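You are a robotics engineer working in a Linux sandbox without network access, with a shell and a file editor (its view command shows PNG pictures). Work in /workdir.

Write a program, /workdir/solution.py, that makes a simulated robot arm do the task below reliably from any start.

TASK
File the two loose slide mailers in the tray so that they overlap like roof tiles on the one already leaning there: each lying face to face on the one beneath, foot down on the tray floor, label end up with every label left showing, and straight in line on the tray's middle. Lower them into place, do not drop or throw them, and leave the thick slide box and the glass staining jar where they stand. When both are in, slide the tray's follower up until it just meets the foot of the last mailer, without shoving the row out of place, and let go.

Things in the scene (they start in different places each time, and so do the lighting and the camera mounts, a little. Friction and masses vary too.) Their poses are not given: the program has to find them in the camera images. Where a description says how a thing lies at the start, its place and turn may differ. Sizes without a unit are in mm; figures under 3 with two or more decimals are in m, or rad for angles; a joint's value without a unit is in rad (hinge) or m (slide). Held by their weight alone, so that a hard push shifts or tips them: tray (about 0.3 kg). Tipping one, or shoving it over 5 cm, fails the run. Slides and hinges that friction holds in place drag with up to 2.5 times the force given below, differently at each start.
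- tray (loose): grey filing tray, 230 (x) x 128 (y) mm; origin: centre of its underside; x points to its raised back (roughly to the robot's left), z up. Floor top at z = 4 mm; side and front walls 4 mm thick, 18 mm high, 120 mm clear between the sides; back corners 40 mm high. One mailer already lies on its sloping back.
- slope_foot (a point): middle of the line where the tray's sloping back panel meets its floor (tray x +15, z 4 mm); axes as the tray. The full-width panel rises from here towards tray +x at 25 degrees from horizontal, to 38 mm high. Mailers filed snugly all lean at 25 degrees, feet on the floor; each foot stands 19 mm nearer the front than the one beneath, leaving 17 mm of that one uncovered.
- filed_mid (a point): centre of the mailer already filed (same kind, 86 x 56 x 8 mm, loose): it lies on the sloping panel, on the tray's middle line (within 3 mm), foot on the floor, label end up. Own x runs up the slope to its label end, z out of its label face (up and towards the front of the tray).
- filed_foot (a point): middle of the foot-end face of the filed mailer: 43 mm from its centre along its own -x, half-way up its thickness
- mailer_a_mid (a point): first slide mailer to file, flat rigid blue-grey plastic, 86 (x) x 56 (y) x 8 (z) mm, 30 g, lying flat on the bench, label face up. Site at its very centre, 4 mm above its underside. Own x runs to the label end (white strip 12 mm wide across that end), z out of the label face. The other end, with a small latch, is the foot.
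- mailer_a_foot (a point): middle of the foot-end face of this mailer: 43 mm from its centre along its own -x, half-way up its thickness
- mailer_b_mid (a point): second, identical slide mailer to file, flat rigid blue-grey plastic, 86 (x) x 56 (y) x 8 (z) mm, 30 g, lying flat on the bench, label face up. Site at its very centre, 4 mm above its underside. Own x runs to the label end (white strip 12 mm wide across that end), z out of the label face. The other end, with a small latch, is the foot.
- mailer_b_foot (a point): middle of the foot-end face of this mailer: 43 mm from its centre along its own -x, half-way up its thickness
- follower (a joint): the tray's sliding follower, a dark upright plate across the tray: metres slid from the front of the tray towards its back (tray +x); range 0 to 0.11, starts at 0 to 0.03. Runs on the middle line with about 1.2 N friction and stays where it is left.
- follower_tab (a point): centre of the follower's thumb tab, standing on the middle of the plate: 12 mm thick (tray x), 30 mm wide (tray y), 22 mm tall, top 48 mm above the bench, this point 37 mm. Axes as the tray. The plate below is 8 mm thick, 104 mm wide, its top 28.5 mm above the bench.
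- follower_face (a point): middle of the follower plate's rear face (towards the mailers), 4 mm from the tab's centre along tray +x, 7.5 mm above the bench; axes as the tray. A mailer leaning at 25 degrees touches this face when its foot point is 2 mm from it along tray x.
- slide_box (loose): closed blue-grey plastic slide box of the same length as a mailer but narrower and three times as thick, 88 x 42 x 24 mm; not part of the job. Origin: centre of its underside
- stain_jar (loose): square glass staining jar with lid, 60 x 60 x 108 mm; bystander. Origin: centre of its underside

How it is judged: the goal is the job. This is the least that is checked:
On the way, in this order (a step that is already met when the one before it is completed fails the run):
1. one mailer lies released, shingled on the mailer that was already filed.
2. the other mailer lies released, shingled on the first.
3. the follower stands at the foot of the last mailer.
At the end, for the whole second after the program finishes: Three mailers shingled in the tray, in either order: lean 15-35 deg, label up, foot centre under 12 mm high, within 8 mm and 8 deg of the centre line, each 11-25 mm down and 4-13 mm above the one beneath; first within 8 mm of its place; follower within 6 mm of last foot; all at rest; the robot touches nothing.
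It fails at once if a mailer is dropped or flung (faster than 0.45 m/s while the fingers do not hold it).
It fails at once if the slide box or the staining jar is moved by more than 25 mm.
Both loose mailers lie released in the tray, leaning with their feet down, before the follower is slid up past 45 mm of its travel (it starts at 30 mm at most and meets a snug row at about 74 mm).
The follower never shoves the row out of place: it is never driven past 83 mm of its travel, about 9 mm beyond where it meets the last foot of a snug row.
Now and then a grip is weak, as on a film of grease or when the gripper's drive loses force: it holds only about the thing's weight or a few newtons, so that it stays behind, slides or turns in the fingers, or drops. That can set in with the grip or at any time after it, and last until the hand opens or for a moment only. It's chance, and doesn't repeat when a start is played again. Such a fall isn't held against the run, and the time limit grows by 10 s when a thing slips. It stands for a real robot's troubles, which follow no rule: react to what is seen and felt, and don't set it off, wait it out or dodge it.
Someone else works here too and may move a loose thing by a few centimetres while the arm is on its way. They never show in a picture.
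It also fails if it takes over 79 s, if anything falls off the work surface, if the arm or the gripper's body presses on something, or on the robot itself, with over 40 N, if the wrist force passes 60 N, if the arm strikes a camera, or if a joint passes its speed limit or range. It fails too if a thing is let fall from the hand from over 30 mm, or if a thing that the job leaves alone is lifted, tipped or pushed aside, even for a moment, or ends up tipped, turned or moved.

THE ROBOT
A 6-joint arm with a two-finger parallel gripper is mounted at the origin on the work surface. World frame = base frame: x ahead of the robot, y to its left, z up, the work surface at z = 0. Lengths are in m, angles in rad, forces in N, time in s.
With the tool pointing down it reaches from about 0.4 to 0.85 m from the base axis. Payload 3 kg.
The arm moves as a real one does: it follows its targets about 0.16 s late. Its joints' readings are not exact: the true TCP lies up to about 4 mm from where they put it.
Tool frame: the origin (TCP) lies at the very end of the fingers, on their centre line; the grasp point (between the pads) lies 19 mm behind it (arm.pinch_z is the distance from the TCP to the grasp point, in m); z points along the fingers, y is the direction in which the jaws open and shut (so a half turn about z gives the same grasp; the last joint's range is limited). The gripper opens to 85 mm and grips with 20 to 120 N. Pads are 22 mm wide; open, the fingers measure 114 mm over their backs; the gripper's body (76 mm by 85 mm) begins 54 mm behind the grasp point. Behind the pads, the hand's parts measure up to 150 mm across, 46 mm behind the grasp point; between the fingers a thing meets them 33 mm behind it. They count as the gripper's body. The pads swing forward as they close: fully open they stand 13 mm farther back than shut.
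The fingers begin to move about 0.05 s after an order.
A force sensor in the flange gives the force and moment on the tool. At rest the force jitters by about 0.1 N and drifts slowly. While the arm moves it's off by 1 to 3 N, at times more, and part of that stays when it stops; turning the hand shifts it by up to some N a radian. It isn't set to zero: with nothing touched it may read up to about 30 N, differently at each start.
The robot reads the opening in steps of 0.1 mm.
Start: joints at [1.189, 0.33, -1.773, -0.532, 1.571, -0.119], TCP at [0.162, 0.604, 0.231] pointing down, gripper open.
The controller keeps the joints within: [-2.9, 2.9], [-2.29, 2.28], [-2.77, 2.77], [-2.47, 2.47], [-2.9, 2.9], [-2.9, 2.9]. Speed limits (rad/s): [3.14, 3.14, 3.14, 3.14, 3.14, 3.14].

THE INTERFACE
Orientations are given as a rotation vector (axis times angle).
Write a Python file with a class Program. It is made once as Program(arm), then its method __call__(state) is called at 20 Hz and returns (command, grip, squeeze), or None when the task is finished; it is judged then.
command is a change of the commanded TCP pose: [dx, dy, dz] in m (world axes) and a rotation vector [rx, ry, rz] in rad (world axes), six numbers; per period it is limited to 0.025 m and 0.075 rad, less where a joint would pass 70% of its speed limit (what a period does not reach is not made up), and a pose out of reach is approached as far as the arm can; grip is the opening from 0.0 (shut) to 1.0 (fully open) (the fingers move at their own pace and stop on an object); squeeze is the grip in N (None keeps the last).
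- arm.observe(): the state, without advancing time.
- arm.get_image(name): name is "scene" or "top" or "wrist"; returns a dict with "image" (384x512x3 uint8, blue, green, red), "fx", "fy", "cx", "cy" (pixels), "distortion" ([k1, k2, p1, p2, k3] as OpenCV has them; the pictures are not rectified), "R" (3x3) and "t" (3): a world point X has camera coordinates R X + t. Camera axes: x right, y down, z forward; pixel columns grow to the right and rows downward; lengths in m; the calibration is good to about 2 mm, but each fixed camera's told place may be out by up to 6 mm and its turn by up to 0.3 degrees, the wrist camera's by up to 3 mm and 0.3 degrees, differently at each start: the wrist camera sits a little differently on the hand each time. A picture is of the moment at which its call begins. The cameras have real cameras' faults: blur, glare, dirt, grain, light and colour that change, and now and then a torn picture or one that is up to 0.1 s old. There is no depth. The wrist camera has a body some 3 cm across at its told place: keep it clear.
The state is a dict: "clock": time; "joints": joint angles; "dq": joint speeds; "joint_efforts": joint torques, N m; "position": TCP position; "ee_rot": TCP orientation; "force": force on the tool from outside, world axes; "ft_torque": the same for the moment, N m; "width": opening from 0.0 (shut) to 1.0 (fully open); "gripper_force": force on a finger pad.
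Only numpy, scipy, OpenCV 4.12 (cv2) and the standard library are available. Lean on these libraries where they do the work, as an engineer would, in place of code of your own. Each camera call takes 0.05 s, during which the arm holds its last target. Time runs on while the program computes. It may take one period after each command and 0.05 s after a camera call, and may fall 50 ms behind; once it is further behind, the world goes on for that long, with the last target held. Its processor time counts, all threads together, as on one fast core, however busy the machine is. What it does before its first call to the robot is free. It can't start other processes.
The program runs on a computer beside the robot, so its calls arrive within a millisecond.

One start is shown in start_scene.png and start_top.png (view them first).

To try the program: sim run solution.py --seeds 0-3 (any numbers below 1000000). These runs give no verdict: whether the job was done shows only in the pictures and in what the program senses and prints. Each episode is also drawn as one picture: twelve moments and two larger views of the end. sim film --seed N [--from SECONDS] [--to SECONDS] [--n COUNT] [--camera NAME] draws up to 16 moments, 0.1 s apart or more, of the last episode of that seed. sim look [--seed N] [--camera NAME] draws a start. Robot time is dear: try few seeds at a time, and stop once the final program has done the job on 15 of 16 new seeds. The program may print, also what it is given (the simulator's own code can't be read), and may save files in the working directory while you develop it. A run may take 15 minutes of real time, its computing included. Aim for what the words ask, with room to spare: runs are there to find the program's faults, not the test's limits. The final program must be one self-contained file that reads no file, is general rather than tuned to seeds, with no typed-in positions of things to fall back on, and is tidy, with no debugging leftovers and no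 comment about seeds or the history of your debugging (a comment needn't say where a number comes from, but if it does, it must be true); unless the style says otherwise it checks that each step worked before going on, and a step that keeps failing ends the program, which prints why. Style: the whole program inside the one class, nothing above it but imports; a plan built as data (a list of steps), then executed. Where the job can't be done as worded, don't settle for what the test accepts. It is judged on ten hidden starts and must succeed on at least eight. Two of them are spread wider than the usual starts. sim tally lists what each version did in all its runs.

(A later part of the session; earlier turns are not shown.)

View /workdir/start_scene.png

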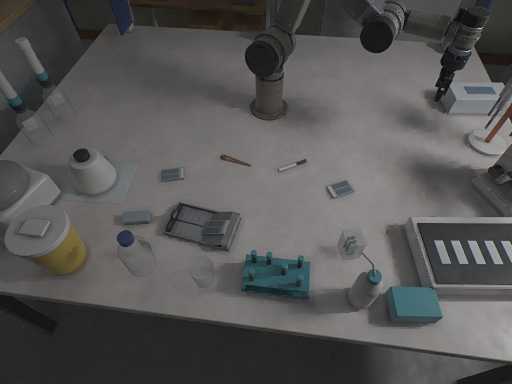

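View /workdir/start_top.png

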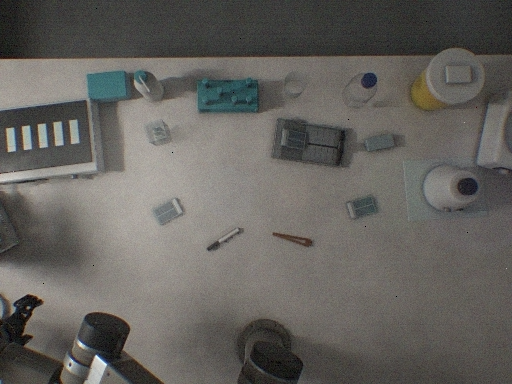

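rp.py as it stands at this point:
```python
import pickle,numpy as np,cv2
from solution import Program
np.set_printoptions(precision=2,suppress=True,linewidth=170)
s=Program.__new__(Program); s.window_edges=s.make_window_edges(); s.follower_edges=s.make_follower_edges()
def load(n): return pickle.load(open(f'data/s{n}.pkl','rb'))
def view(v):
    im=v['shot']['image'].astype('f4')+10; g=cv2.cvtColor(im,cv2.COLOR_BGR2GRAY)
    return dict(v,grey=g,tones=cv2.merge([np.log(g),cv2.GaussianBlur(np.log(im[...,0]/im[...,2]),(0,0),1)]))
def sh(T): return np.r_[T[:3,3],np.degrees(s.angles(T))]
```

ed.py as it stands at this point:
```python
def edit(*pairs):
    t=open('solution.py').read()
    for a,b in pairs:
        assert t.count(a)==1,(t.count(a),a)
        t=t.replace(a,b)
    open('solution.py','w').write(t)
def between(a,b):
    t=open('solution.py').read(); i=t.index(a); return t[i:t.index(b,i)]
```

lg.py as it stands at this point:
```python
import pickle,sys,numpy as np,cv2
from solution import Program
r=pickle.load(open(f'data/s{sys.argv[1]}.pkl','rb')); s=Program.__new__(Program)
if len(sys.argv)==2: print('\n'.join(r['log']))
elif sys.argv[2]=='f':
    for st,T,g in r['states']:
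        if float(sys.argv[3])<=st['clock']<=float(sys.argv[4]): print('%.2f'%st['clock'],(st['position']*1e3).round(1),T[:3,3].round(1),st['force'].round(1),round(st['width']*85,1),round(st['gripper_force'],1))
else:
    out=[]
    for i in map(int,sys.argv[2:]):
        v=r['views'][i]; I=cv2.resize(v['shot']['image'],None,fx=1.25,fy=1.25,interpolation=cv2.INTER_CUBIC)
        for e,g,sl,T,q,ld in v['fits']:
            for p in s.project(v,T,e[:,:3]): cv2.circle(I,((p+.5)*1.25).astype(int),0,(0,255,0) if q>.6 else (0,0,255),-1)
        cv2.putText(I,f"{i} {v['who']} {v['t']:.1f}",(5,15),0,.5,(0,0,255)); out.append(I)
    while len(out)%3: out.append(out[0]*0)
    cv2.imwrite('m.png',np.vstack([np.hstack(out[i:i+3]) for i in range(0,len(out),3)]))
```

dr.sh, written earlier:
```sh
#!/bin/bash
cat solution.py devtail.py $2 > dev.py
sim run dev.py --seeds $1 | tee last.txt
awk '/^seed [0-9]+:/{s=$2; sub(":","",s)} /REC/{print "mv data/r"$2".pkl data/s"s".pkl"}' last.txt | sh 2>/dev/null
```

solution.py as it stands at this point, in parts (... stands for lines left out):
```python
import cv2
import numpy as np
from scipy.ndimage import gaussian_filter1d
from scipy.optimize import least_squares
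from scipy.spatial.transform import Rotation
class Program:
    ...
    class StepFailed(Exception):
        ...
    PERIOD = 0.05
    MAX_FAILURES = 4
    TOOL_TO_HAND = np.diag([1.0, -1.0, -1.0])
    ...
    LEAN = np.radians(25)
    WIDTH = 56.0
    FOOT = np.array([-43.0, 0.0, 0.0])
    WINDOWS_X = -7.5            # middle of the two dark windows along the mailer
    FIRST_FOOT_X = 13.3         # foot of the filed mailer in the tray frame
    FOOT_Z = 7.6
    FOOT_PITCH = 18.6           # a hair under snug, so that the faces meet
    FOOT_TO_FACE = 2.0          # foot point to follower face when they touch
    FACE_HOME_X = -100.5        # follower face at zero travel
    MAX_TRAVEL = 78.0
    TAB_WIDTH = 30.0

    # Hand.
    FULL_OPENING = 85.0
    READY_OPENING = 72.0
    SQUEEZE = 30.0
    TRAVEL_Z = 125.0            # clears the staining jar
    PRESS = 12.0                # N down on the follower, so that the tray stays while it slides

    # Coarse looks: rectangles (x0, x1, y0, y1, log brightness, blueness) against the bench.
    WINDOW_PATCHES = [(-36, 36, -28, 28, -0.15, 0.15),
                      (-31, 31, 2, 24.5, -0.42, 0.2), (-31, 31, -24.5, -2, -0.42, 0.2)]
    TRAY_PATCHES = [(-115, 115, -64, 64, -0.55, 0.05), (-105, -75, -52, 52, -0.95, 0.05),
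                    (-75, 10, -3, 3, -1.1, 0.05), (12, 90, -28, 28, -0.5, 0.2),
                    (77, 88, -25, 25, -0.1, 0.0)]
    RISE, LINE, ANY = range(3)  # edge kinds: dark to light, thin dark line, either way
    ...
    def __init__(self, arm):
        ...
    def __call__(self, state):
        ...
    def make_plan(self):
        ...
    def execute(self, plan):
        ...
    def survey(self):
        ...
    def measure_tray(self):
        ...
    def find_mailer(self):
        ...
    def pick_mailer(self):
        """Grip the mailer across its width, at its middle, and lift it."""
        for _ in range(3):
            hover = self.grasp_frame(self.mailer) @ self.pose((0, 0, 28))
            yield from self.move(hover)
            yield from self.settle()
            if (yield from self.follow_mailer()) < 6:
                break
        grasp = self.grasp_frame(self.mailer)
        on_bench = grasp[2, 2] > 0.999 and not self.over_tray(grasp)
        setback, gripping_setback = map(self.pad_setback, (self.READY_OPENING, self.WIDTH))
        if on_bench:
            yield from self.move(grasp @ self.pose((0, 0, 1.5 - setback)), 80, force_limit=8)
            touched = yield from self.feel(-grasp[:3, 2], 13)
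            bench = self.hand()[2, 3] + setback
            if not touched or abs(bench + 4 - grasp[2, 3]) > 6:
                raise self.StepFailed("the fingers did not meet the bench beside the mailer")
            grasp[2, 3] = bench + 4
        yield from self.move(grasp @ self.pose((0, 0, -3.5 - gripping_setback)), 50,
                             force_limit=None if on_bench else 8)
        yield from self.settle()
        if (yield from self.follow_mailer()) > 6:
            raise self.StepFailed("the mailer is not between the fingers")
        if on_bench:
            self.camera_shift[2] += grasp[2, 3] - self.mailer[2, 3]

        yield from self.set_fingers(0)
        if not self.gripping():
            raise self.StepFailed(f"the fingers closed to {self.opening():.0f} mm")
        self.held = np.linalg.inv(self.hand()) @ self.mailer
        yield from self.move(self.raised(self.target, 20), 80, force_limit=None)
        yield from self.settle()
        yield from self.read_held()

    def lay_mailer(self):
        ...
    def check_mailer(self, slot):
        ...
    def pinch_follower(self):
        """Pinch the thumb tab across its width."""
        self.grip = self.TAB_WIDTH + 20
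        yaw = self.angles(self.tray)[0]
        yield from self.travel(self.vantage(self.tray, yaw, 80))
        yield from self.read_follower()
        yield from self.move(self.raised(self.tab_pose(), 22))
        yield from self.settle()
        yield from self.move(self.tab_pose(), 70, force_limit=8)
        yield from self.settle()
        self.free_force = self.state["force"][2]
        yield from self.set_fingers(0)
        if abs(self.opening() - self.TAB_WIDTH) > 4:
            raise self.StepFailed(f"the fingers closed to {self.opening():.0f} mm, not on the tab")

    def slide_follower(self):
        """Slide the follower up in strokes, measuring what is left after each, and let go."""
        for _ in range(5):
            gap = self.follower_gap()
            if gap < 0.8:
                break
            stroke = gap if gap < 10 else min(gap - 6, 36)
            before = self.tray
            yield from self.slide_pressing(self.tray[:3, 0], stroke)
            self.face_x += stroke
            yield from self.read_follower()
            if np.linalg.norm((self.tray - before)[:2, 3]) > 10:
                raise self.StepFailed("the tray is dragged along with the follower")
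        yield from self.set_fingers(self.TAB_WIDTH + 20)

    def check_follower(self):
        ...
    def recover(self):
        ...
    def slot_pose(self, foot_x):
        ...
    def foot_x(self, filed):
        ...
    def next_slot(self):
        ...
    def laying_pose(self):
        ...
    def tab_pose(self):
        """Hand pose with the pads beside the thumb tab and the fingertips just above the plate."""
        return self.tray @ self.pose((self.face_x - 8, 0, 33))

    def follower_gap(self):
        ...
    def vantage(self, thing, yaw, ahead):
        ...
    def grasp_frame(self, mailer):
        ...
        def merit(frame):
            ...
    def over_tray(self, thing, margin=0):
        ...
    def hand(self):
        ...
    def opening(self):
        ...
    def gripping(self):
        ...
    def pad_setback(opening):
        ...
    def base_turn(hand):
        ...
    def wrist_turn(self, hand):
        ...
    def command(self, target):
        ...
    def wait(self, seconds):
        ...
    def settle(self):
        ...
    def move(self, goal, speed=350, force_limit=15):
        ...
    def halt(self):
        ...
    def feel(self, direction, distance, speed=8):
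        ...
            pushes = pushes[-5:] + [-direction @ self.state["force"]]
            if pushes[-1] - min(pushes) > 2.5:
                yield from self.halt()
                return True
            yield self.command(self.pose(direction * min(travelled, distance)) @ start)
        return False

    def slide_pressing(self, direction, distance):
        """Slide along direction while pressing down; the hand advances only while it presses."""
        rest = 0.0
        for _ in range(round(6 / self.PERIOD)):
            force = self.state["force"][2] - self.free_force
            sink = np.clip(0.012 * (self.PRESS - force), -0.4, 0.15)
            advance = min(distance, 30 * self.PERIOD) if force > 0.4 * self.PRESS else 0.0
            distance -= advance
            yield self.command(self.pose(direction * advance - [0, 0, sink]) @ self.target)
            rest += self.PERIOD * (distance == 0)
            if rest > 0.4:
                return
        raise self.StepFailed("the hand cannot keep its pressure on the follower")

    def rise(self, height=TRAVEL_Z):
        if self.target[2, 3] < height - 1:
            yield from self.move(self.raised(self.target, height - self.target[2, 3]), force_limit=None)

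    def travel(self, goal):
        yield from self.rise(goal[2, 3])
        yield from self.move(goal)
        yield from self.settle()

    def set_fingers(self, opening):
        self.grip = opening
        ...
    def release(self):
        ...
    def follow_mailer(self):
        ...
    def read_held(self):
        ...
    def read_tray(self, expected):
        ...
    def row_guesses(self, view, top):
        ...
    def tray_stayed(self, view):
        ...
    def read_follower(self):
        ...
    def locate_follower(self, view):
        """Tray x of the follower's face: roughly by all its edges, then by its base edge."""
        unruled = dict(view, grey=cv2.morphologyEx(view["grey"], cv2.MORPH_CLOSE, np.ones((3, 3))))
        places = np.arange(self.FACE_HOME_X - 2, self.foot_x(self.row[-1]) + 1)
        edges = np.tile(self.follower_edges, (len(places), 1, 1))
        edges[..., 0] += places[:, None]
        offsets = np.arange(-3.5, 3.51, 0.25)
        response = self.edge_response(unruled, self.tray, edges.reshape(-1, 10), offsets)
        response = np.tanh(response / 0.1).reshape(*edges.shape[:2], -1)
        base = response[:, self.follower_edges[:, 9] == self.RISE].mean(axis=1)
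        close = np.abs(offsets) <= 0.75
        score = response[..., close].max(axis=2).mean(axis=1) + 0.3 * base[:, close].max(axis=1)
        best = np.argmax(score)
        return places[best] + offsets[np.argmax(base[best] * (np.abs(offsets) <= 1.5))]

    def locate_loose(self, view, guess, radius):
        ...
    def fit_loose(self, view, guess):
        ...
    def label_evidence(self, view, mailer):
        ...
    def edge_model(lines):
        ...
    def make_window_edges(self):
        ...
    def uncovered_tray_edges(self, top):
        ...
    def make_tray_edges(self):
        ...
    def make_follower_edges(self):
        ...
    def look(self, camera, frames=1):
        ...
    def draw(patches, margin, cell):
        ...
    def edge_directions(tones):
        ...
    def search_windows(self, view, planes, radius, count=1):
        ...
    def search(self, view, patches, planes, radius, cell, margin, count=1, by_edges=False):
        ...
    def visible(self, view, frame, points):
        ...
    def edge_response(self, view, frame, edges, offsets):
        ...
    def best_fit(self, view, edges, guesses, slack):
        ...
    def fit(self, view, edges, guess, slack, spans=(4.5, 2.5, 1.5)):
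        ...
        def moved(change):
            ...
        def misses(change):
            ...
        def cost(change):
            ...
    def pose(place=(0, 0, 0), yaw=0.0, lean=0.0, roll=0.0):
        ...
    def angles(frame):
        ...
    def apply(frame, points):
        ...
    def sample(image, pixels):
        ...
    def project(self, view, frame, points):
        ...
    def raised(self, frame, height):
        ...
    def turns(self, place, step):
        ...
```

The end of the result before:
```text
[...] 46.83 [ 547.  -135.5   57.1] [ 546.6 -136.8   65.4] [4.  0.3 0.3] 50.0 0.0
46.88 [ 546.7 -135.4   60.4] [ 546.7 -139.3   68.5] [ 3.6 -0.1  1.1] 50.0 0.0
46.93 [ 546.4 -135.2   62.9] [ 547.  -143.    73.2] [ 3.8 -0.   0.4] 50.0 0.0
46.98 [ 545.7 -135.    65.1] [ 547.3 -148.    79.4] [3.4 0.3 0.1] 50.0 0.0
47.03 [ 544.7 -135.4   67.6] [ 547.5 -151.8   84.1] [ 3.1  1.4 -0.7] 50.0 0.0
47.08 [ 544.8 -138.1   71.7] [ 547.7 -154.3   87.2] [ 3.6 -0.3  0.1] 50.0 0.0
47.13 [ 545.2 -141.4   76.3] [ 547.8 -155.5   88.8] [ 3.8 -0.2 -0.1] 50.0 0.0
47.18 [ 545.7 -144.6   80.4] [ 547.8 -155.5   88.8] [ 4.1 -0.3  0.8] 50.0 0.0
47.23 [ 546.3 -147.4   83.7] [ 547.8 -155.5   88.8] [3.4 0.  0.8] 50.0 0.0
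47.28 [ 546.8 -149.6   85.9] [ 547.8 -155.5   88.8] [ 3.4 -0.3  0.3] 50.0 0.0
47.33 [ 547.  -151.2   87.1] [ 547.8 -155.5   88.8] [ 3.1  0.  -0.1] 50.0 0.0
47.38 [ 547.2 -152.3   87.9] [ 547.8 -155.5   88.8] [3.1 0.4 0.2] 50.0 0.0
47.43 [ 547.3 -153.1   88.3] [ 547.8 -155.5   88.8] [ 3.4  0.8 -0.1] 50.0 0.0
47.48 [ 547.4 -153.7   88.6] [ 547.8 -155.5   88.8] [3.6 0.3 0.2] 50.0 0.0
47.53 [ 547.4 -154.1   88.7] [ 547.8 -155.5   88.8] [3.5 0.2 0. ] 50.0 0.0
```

```bash
cd /workdir; cat > x1.py <<'E'

_B2=Program
class Program(_B2):
    def make_plan(s):
        p=super().make_plan(); return p[:2]+[('x',s.x,(),'x')]
    def x(s):
        s.grip=50; yield from s.travel(s.vantage(s.tray,s.angles(s.tray)[0],55)); yield from s.read_follower()
        yield from s.move(s.raised(s.tab_pose(),22)); yield from s.settle(); yield from s.move(s.raised(s.tab_pose(),9),70); yield from s.settle()
        f0=s.state['force'].copy()
        for g in np.arange(30.6,27,-.2):
            s.grip=g; yield from s.wait(.3); print('%.1f %.1f %.1f'%(g,s.opening(),s.state['gripper_force']),(s.state['force']-f0).round(1))
            if s.state['gripper_force']>6: break
        for i in range(50):
            yield s.command(s.pose(s.tray[:3,0]*1.4-[0,0,.2])@s.target)
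            if i%2: print((np.linalg.inv(s.tray)@s.hand())[:3,3].round(1),'%.1f %.1f'%(s.opening(),s.state['gripper_force']),(s.state['force']-f0).round(1))
        yield from s.wait(.4); print(_sh(s.tray),s.face_x); s.face_x+=70
        yield from s.read_follower(); print(_sh(s.tray),s.face_x)
E
sed -i "s/('x',s.x,(),'x')\]/('x',s.x,(),'x')]\n    MAX_FAILURES=1/" x1.py; ./dr.sh 3 x1.py
```

```text
seed 3: ran (16.63 s, 0.68 s of it while the program computed)
  peaks (forces smoothed over 0.04 s; joint_speed as a share of its limit): {'wrist_N': 34.53, 'joint_speed': 0.45}; upsets: ['mailer_a was moved 25 mm at 2.3 s']
  printed:
    30.6 30.6 1.2 [-2.5 -0.4  2.2]
    30.4 30.4 1.4 [-3.  -0.4  2.3]
    30.2 30.2 1.3 [-2.8 -0.6  2.3]
    30.0 30.0 1.4 [-2.8 -0.4  2.2]
    29.8 29.8 1.4 [-3.  -0.5  2. ]
    29.6 29.7 2.5 [-2.8 -0.5  2.7]
    29.4 29.6 4.4 [-3.1 -0.4  3. ]
    29.2 29.3 6.3 [-2.9 -0.4  3.5]
    [-102.8   -0.3   42.7] 29.3 6.3 [-3.1 -0.5  3.7]
    [-103.1   -0.7   43.3] 29.3 6.0 [-0.7  1.2 -2.1]
    [-103.    -0.6   43.4] 29.3 6.1 [ 0.2 -1.5 -1.7]
    [-1.005e+02 -1.000e-01  4.270e+01] 29.3 6.7 [-1.3 -3.   6.7]
    [-97.2  -0.2  42.2] 29.3 7.9 [-4.6 -2.9 12.1]
    [-94.4  -0.3  41.7] 29.3 8.8 [-4.9 -3.2 13.2]
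    [-91.5  -0.3  41.2] 29.3 9.4 [-5.3 -3.  14.5]
    [-88.8  -0.3  40.8] 29.3 10.2 [-6.8 -3.7 17.2]
    [-86.   -0.3  40.3] 29.3 10.8 [-7.2 -3.5 18.8]
    [-83.2  -0.4  39.9] 29.3 11.1 [-6.8 -3.4 16.9]
    [-80.4  -0.4  39.4] 29.3 11.6 [-7.3 -3.6 17.5]
    [-77.6  -0.4  39. ] 29.3 12.1 [-7.3 -3.5 17.8]
    [-74.8  -0.5  38.6] 29.3 12.9 [-8.3 -3.6 21.8]
    [-72.   -0.4  38.2] 29.3 13.3 [-8.9 -3.5 20.9]
    [-69.3  -0.5  37.9] 29.3 13.5 [-8.5 -4.  20.1]
    [-66.5  -0.5  37.5] 29.3 14.1 [-9.4 -3.1 23.3]
    [-63.7  -0.5  37.1] 29.3 14.1 [-9.8 -3.3 20.2]
    [-60.9  -0.6  36.8] 29.3 14.5 [-11.   -3.3  20.9]
    [-58.1  -0.6  36.4] 29.3 15.1 [-10.4  -4.   23.6]
    [-55.3  -0.6  36.1] 29.3 15.5 [-11.1  -3.5  24.8]
    [-52.5  -0.7  35.7] 29.3 15.8 [-11.3  -4.1  24.9]
    [-49.8  -0.7  35.5] 29.3 15.6 [-13.   -3.5  22.5]
    [-47.   -0.7  35.2] 29.3 16.6 [-14.4  -3.9  28.5]
    [-44.2  -0.7  34.8] 29.3 16.7 [-14.4  -3.5  26.8]
    [-41.5  -0.8  34.6] 29.3 17.2 [-16.7  -4.2  30.4]
    [545.0, -105.6, 1.9, 93.7, -0.0, 0.0] -95.0
    [546.0, -104.1, 1.2, 94.2, -0.0, 0.0] -33.0
    Done: both mailers are filed and the follower is closed.
    REC 1799219026792 shift [ 0.7 -1.   0. ]
seed 3 drawn, picture: /workdir/pics/film_14_3.png
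1 run
```

```bash
cd /workdir; python3 - <<'E'
from rp import *
r=load(3); v=view(r['views'][-1]); T=v['fits'][-1][3]; f=-33
c=s.project(v,T,np.array([f-4,0,28])).astype(int); I=cv2.resize(v['shot']['image'][c[1]-70:c[1]+50,c[0]-100:c[0]+100],None,fx=6,fy=6,interpolation=cv2.INTER_CUBIC)
for p in s.project(v,T@s.pose((f,0,0)),s.follower_edges[:,:3]): cv2.circle(I,((p-c+[100.5,70.5])*6).astype(int),2,(0,0,255),-1)
cv2.imwrite('m.png',I)
E
```

View /workdir/m.png

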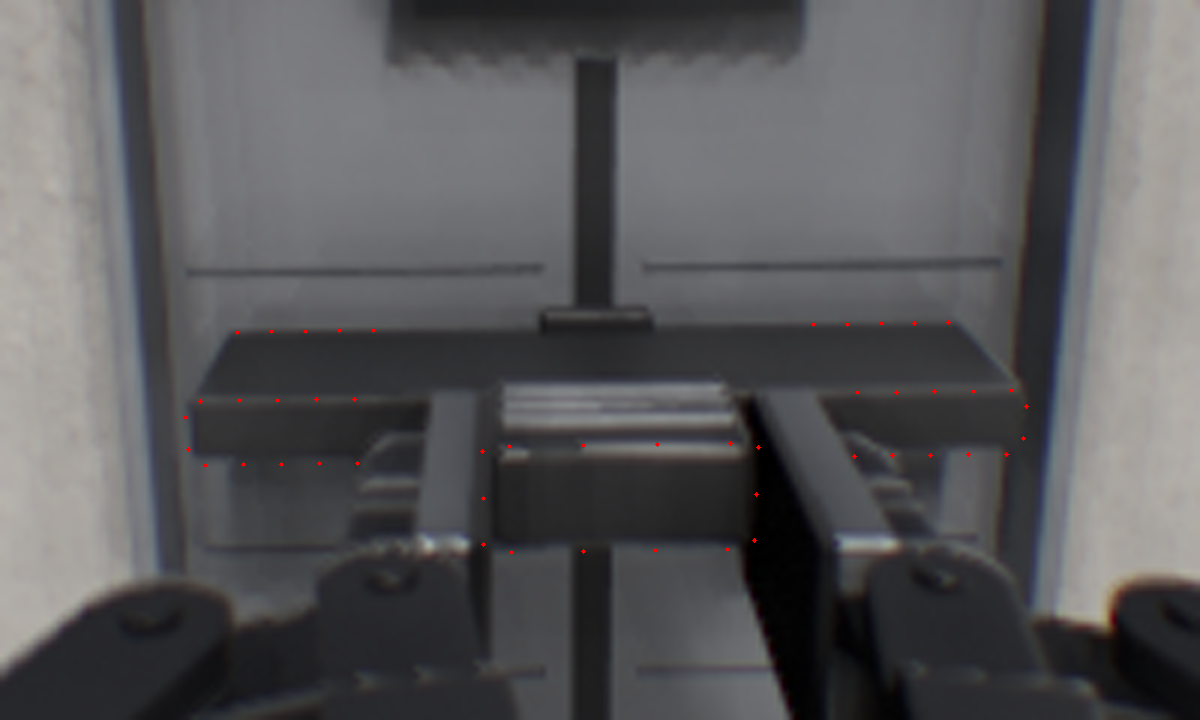

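```bash
cd /workdir; python3 - <<'E'
from ed import *
edit((between('    def slide_pressing(','    def rise('),'''    def slide_pressing(self, direction, distance):
        """Slide the pinched tab along direction, advancing only while pressing it down. The
        pinch is kept light, so that the pads slip before the pressure can grow large."""
        rest = 0.0
        for _ in range(round(6 / self.PERIOD)):
            self.grip += np.clip(0.02 * (self.state["gripper_force"] - self.PINCH), -0.1, 0.2)
            self.grip = max(self.grip, self.opening() - 0.6)
            force = self.state["force"][2] - self.free_force
            if force > 35 or self.opening() < self.TAB_WIDTH - 3:
                break
            sink = np.clip(0.02 * (self.PRESS - force), -0.3, 0.2)
            advance = min(distance, 30 * self.PERIOD) if force > 0.4 * self.PRESS else 0.0
            distance -= advance
            yield self.command(self.pose(direction * advance - [0, 0, sink]) @ self.target)
            rest += self.PERIOD * (distance == 0)
            if rest > 0.4:
                return
        raise self.StepFailed("the fingers cannot keep a steady hold on the tab")

'''),
(between('        yield from self.set_fingers(0)\n        if abs(self.opening() - self.TAB','\n    def slide_follower'),'''        yield from self.set_fingers(self.TAB_WIDTH - 0.5)
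        while self.state["gripper_force"] < 0.6 * self.PINCH:
            if self.grip < self.TAB_WIDTH - 3:
                raise self.StepFailed("the fingers get no hold on the tab")
            self.grip -= 0.1
            yield from self.wait(self.PERIOD)
'''),
("    PRESS = 12.0 ","    PINCH = 8.0                 # N on each side of the follower's tab\n    PRESS = 10.0 "),
("(self.face_x - 8, 0, 33)","(self.face_x - 8, 0, 37)"),
("and the fingertips just above the plate","and the fingertips above the plate"),
('''        self.grip = self.TAB_WIDTH + 20
        yaw =''','''        yaw ='''),
('''        yield from self.read_follower()
        yield from self.move(self.raised(self.tab_pose(), 22))''','''        yield from self.read_follower()
        self.grip = self.TAB_WIDTH + 20
        yield from self.move(self.raised(self.tab_pose(), 20))'''),
("self.vantage(self.tray, yaw, 80)","self.vantage(self.tray, yaw, 92)"),
("        return places[best] + offsets[np.argmax(base[best] * (np.abs(offsets) <= 1.5))]",
'''        plate = self.follower_edges[(self.follower_edges[:, 0] == 0) & (self.follower_edges[:, 2] < 30)]
        fine = self.edge_response(view, self.tray, plate, places[best] + offsets).mean(axis=0)
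        return places[best] + offsets[np.argmax(fine * (np.abs(offsets) <= 1.25))]'''),
("then by its base edge","then by the face's own"),
)
E
./dr.sh 2-6;  for i in 2 3 4 5 6; do echo == $i; python3 lg.py $i | grep -E 'follower|stayed|label'|cut -c1-130; done
```

```text
seed 2: ran (51.52 s, 0.72 s of it while the program computed)
  peaks (forces smoothed over 0.04 s; joint_speed as a share of its limit): {'wrist_N': 31.1, 'joint_speed': 0.47}; upsets: ['mailer_a was moved 19 mm at 7.1 s']
  printed:
    Mailer 1 leaves 16.4 mm uncovered, -0.7 mm and +0.2 deg off the middle line, leaning 25 deg.
    27.5 s: 'pick mailer 2' failed: the mailer does not sit in the fingers as it was gripped
    Mailer 2 leaves 16.4 mm uncovered, -1.1 mm and +0.2 deg off the middle line, leaning 26 deg.
    Follower at 75.2 mm of travel, gap 0.5 mm.
    Done: both mailers are filed and the follower is closed.
    REC 1799219223865 shift [ 3.  -0.  -0.8]
seed 3: ran (48.79 s, 0.54 s of it while the program computed)
  peaks (forces smoothed over 0.04 s; joint_speed as a share of its limit): {'wrist_N': 23.69, 'joint_speed': 0.48}; upsets: ['mailer_a was moved 25 mm at 2.3 s']
  printed:
    Mailer 1 leaves 17.0 mm uncovered, -0.9 mm and +0.0 deg off the middle line, leaning 26 deg.
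    Mailer 2 leaves 16.6 mm uncovered, -1.0 mm and -0.0 deg off the middle line, leaning 26 deg.
    Follower at 76.2 mm of travel, gap -1.3 mm.
    Done: both mailers are filed and the follower is closed.
    REC 1799219223922 shift [ 0.7 -1.  -2.2]
seed 4: ran (53.28 s, 0.62 s of it while the program computed)
  peaks (forces smoothed over 0.04 s; joint_speed as a share of its limit): {'wrist_N': 29.74, 'joint_speed': 0.59}
  printed:
    13.1 s: 'lay mailer 1' failed: the mailer slipped from the fingers
    Mailer 1 leaves 16.0 mm uncovered, -0.7 mm and -0.0 deg off the middle line, leaning 27 deg.
    Mailer 2 leaves 16.4 mm uncovered, -0.7 mm and +0.3 deg off the middle line, leaning 26 deg.
    Follower at 76.5 mm of travel, gap -0.6 mm.
    Done: both mailers are filed and the follower is closed.
    REC 1799219223932 shift [ 0.3 -0.9  1.1]
seed 5: ran (46.6 s, 0.6 s of it while the program computed)
  peaks (forces smoothed over 0.04 s; joint_speed as a share of its limit): {'wrist_N': 29.94, 'joint_speed': 0.55}
  printed:
    Mailer 1 leaves 15.8 mm uncovered, -0.6 mm and +0.2 deg off the middle line, leaning 26 deg.
    Mailer 2 leaves 16.4 mm uncovered, -0.5 mm and -0.3 deg off the middle line, leaning 26 deg.
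    Follower at 76.0 mm of travel, gap -0.2 mm.
    Done: both mailers are filed and the follower is closed.
    REC 1799219223881 shift [-1.4  0.2  0.5]
seed 6: ran (47.22 s, 0.52 s of it while the program computed)
  peaks (forces smoothed over 0.04 s; joint_speed as a share of its limit): {'wrist_N': 29.73, 'joint_speed': 0.54}
  printed:
    Mailer 1 leaves 17.2 mm uncovered, -0.1 mm and -0.1 deg off the middle line, leaning 25 deg.
    Mailer 2 leaves 17.3 mm uncovered, -0.5 mm and +0.3 deg off the middle line, leaning 24 deg.
    Follower at 73.2 mm of travel, gap 0.6 mm.
    Done: both mailers are filed and the follower is closed.
    REC 1799219271051 shift [ 1.   0.  -2.9]
seed 2 drawn, picture: /workdir/pics/film_19_2.png
seed 3 drawn, picture: /workdir/pics/film_19_3.png
seed 4 drawn, picture: /workdir/pics/film_19_4.png
seed 5 drawn, picture: /workdir/pics/film_19_5.png
seed 6 drawn, picture: /workdir/pics/film_19_6.png
5 run
== 2
7.95   label 5.21
7.95   label 5.52
16.46   v9 tray_stayed [615.5, -53.0, 1.2, 74.0, -0.0, 0.0] q1.00
22.16   label 5.47
22.16   label 4.94
29.81   label 5.35
29.81   label 4.86
37.82   v23 tray_stayed [615.3, -52.7, 0.1, 74.0, -0.0, 0.0] q1.00
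41.62 STEP pinch follower
42.42   follower expected -100.5 seen -99.0 gap 73.6 finger -83.7 tray [614.0, -52.2, -0.6, 74.0, -0.0, 0.0]
44.47 STEP slide follower
46.32   follower expected -63.0 seen -69.2 gap 44.0 finger -69.7 tray [613.7, -51.9, -1.3, 73.8, -0.0, 0.0]
47.97   follower expected -33.2 seen -33.5 gap 8.1 finger -33.9 tray [614.0, -51.8, -1.1, 73.7, -0.0, 0.0]
48.72   follower expected -25.4 seen -24.0 gap -1.0 finger -25.8 tray [614.1, -51.9, -1.0, 73.7, -0.0, 0.0]
49.12 STEP check follower
50.17   follower expected -24.0 seen -25.2 gap 0.5 finger -38.5 tray [614.0, -52.1, -1.0, 73.7, -0.0, 0.0]
== 3
9.14   label 5.17
9.14   label 4.65
17.74   v9 tray_stayed [544.8, -105.6, -0.5, 93.6, -0.0, 0.0] q0.99
24.19   label 5.44
24.19   label 4.64
32.69   v17 tray_stayed [544.6, -105.2, -1.2, 93.6, -0.0, 0.0] q1.00
36.69 STEP pinch follower
39.79   follower expected -100.5 seen -95.2 gap 69.7 finger -82.6 tray [544.5, -105.6, -0.6, 93.7, -0.0, 0.0]
41.84 STEP slide follower
43.69   follower expected -59.2 seen -63.8 gap 38.1 finger -62.0 tray [544.6, -104.9, -1.2, 93.6, -0.0, 0.0]
45.24   follower expected -31.6 seen -31.8 gap 6.0 finger -30.0 tray [544.9, -104.9, -1.0, 93.5, -0.0, 0.0]
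45.94   follower expected -25.7 seen -24.2 gap -1.3 finger -24.2 tray [544.8, -104.7, -0.9, 93.5, -0.0, 0.0]
46.34 STEP check follower
47.44   follower expected -24.2 seen -24.2 gap -1.3 finger -40.3 tray [544.5, -105.0, -0.6, 93.4, -0.0, 0.0]
== 4
7.97   label 5.14
7.97   label 5.58
15.28   label 5.16
15.28   label 5.56
24.93   v13 tray_stayed [604.9, 80.1, -1.6, 73.8, -0.0, 0.0] q0.99
30.12   label 5.30
30.12   label 5.65
39.83   v21 tray_stayed [606.4, 79.7, -0.4, 73.8, -0.0, 0.0] q0.95
43.67 STEP pinch follower
44.48   follower expected -100.5 seen -95.0 gap 70.7 finger -83.5 tray [604.2, 80.0, -1.1, 73.8, -0.0, 0.0]
46.52 STEP slide follower
48.27   follower expected -59.0 seen -61.8 gap 37.0 finger -62.2 tray [605.3, 81.6, -1.6, 74.0, -0.0, 0.0]
49.77   follower expected -30.7 seen -30.8 gap 5.7 finger -31.2 tray [605.8, 81.6, -1.3, 73.9, -0.0, 0.0]
50.42   follower expected -25.0 seen -24.0 gap -1.0 finger -25.6 tray [606.0, 81.6, -1.4, 74.0, -0.0, 0.0]
50.83 STEP check follower
51.88   follower expected -24.0 seen -24.0 gap -0.6 finger -43.1 tray [605.6, 81.3, -1.0, 74.0, -0.0, 0.0]
== 5
7.75   label 5.27
7.75   label 4.47
16.05   v9 tray_stayed [553.6, 150.1, -0.1, 81.7, -0.0, 0.0] q0.96
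22.35   label 5.32
22.35   label 4.85
30.25   v17 tray_stayed [552.3, 150.4, -1.1, 81.6, -0.0, 0.0] q0.99
34.30 STEP pinch follower
37.45   follower expected -100.5 seen -98.5 gap 73.9 finger -83.2 tray [552.1, 150.3, -0.5, 81.7, -0.0, 0.0]
39.55 STEP slide follower
41.50   follower expected -62.5 seen -66.5 gap 41.8 finger -65.4 tray [552.4, 150.4, -1.1, 81.8, -0.0, 0.0]
43.15   follower expected -30.7 seen -30.8 gap 5.7 finger -29.7 tray [552.7, 150.4, -0.9, 81.8, -0.0, 0.0]
43.80   follower expected -25.1 seen -24.0 gap -0.8 finger -24.1 tray [552.8, 150.4, -0.8, 81.8, -0.0, 0.0]
44.20 STEP check follower
45.25   follower expected -24.0 seen -24.5 gap -0.2 finger -39.9 tray [552.7, 150.3, -0.6, 81.8, -0.0, 0.0]
== 6
8.22   label 5.62
8.22   label 5.30
16.72   v9 tray_stayed [673.8, -103.0, 0.5, 85.5, -0.0, 0.0] q0.92
22.22   label 5.32
22.22   label 5.73
31.32   v17 tray_stayed [671.6, -103.0, -1.1, 85.5, -0.0, 0.0] q0.98
35.27 STEP pinch follower
38.37   follower expected -100.5 seen -90.2 gap 63.5 finger -82.9 tray [671.2, -102.9, -0.8, 85.5, -0.0, 0.0]
40.37 STEP slide follower
42.32   follower expected -54.2 seen -62.8 gap 36.3 finger -61.2 tray [671.2, -102.6, -1.1, 85.2, -0.0, 0.0]
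43.82   follower expected -32.4 seen -32.5 gap 5.7 finger -31.1 tray [671.5, -102.4, -0.8, 85.0, -0.0, 0.0]
44.47   follower expected -26.8 seen -27.2 gap 0.2 finger -25.5 tray [671.4, -102.4, -0.9, 85.0, -0.0, 0.0]
44.87 STEP check follower
45.87   follower expected -27.2 seen -27.2 gap 0.6 finger -37.2 tray [671.1, -102.6, -0.7, 85.1, -0.0, 0.0]
```

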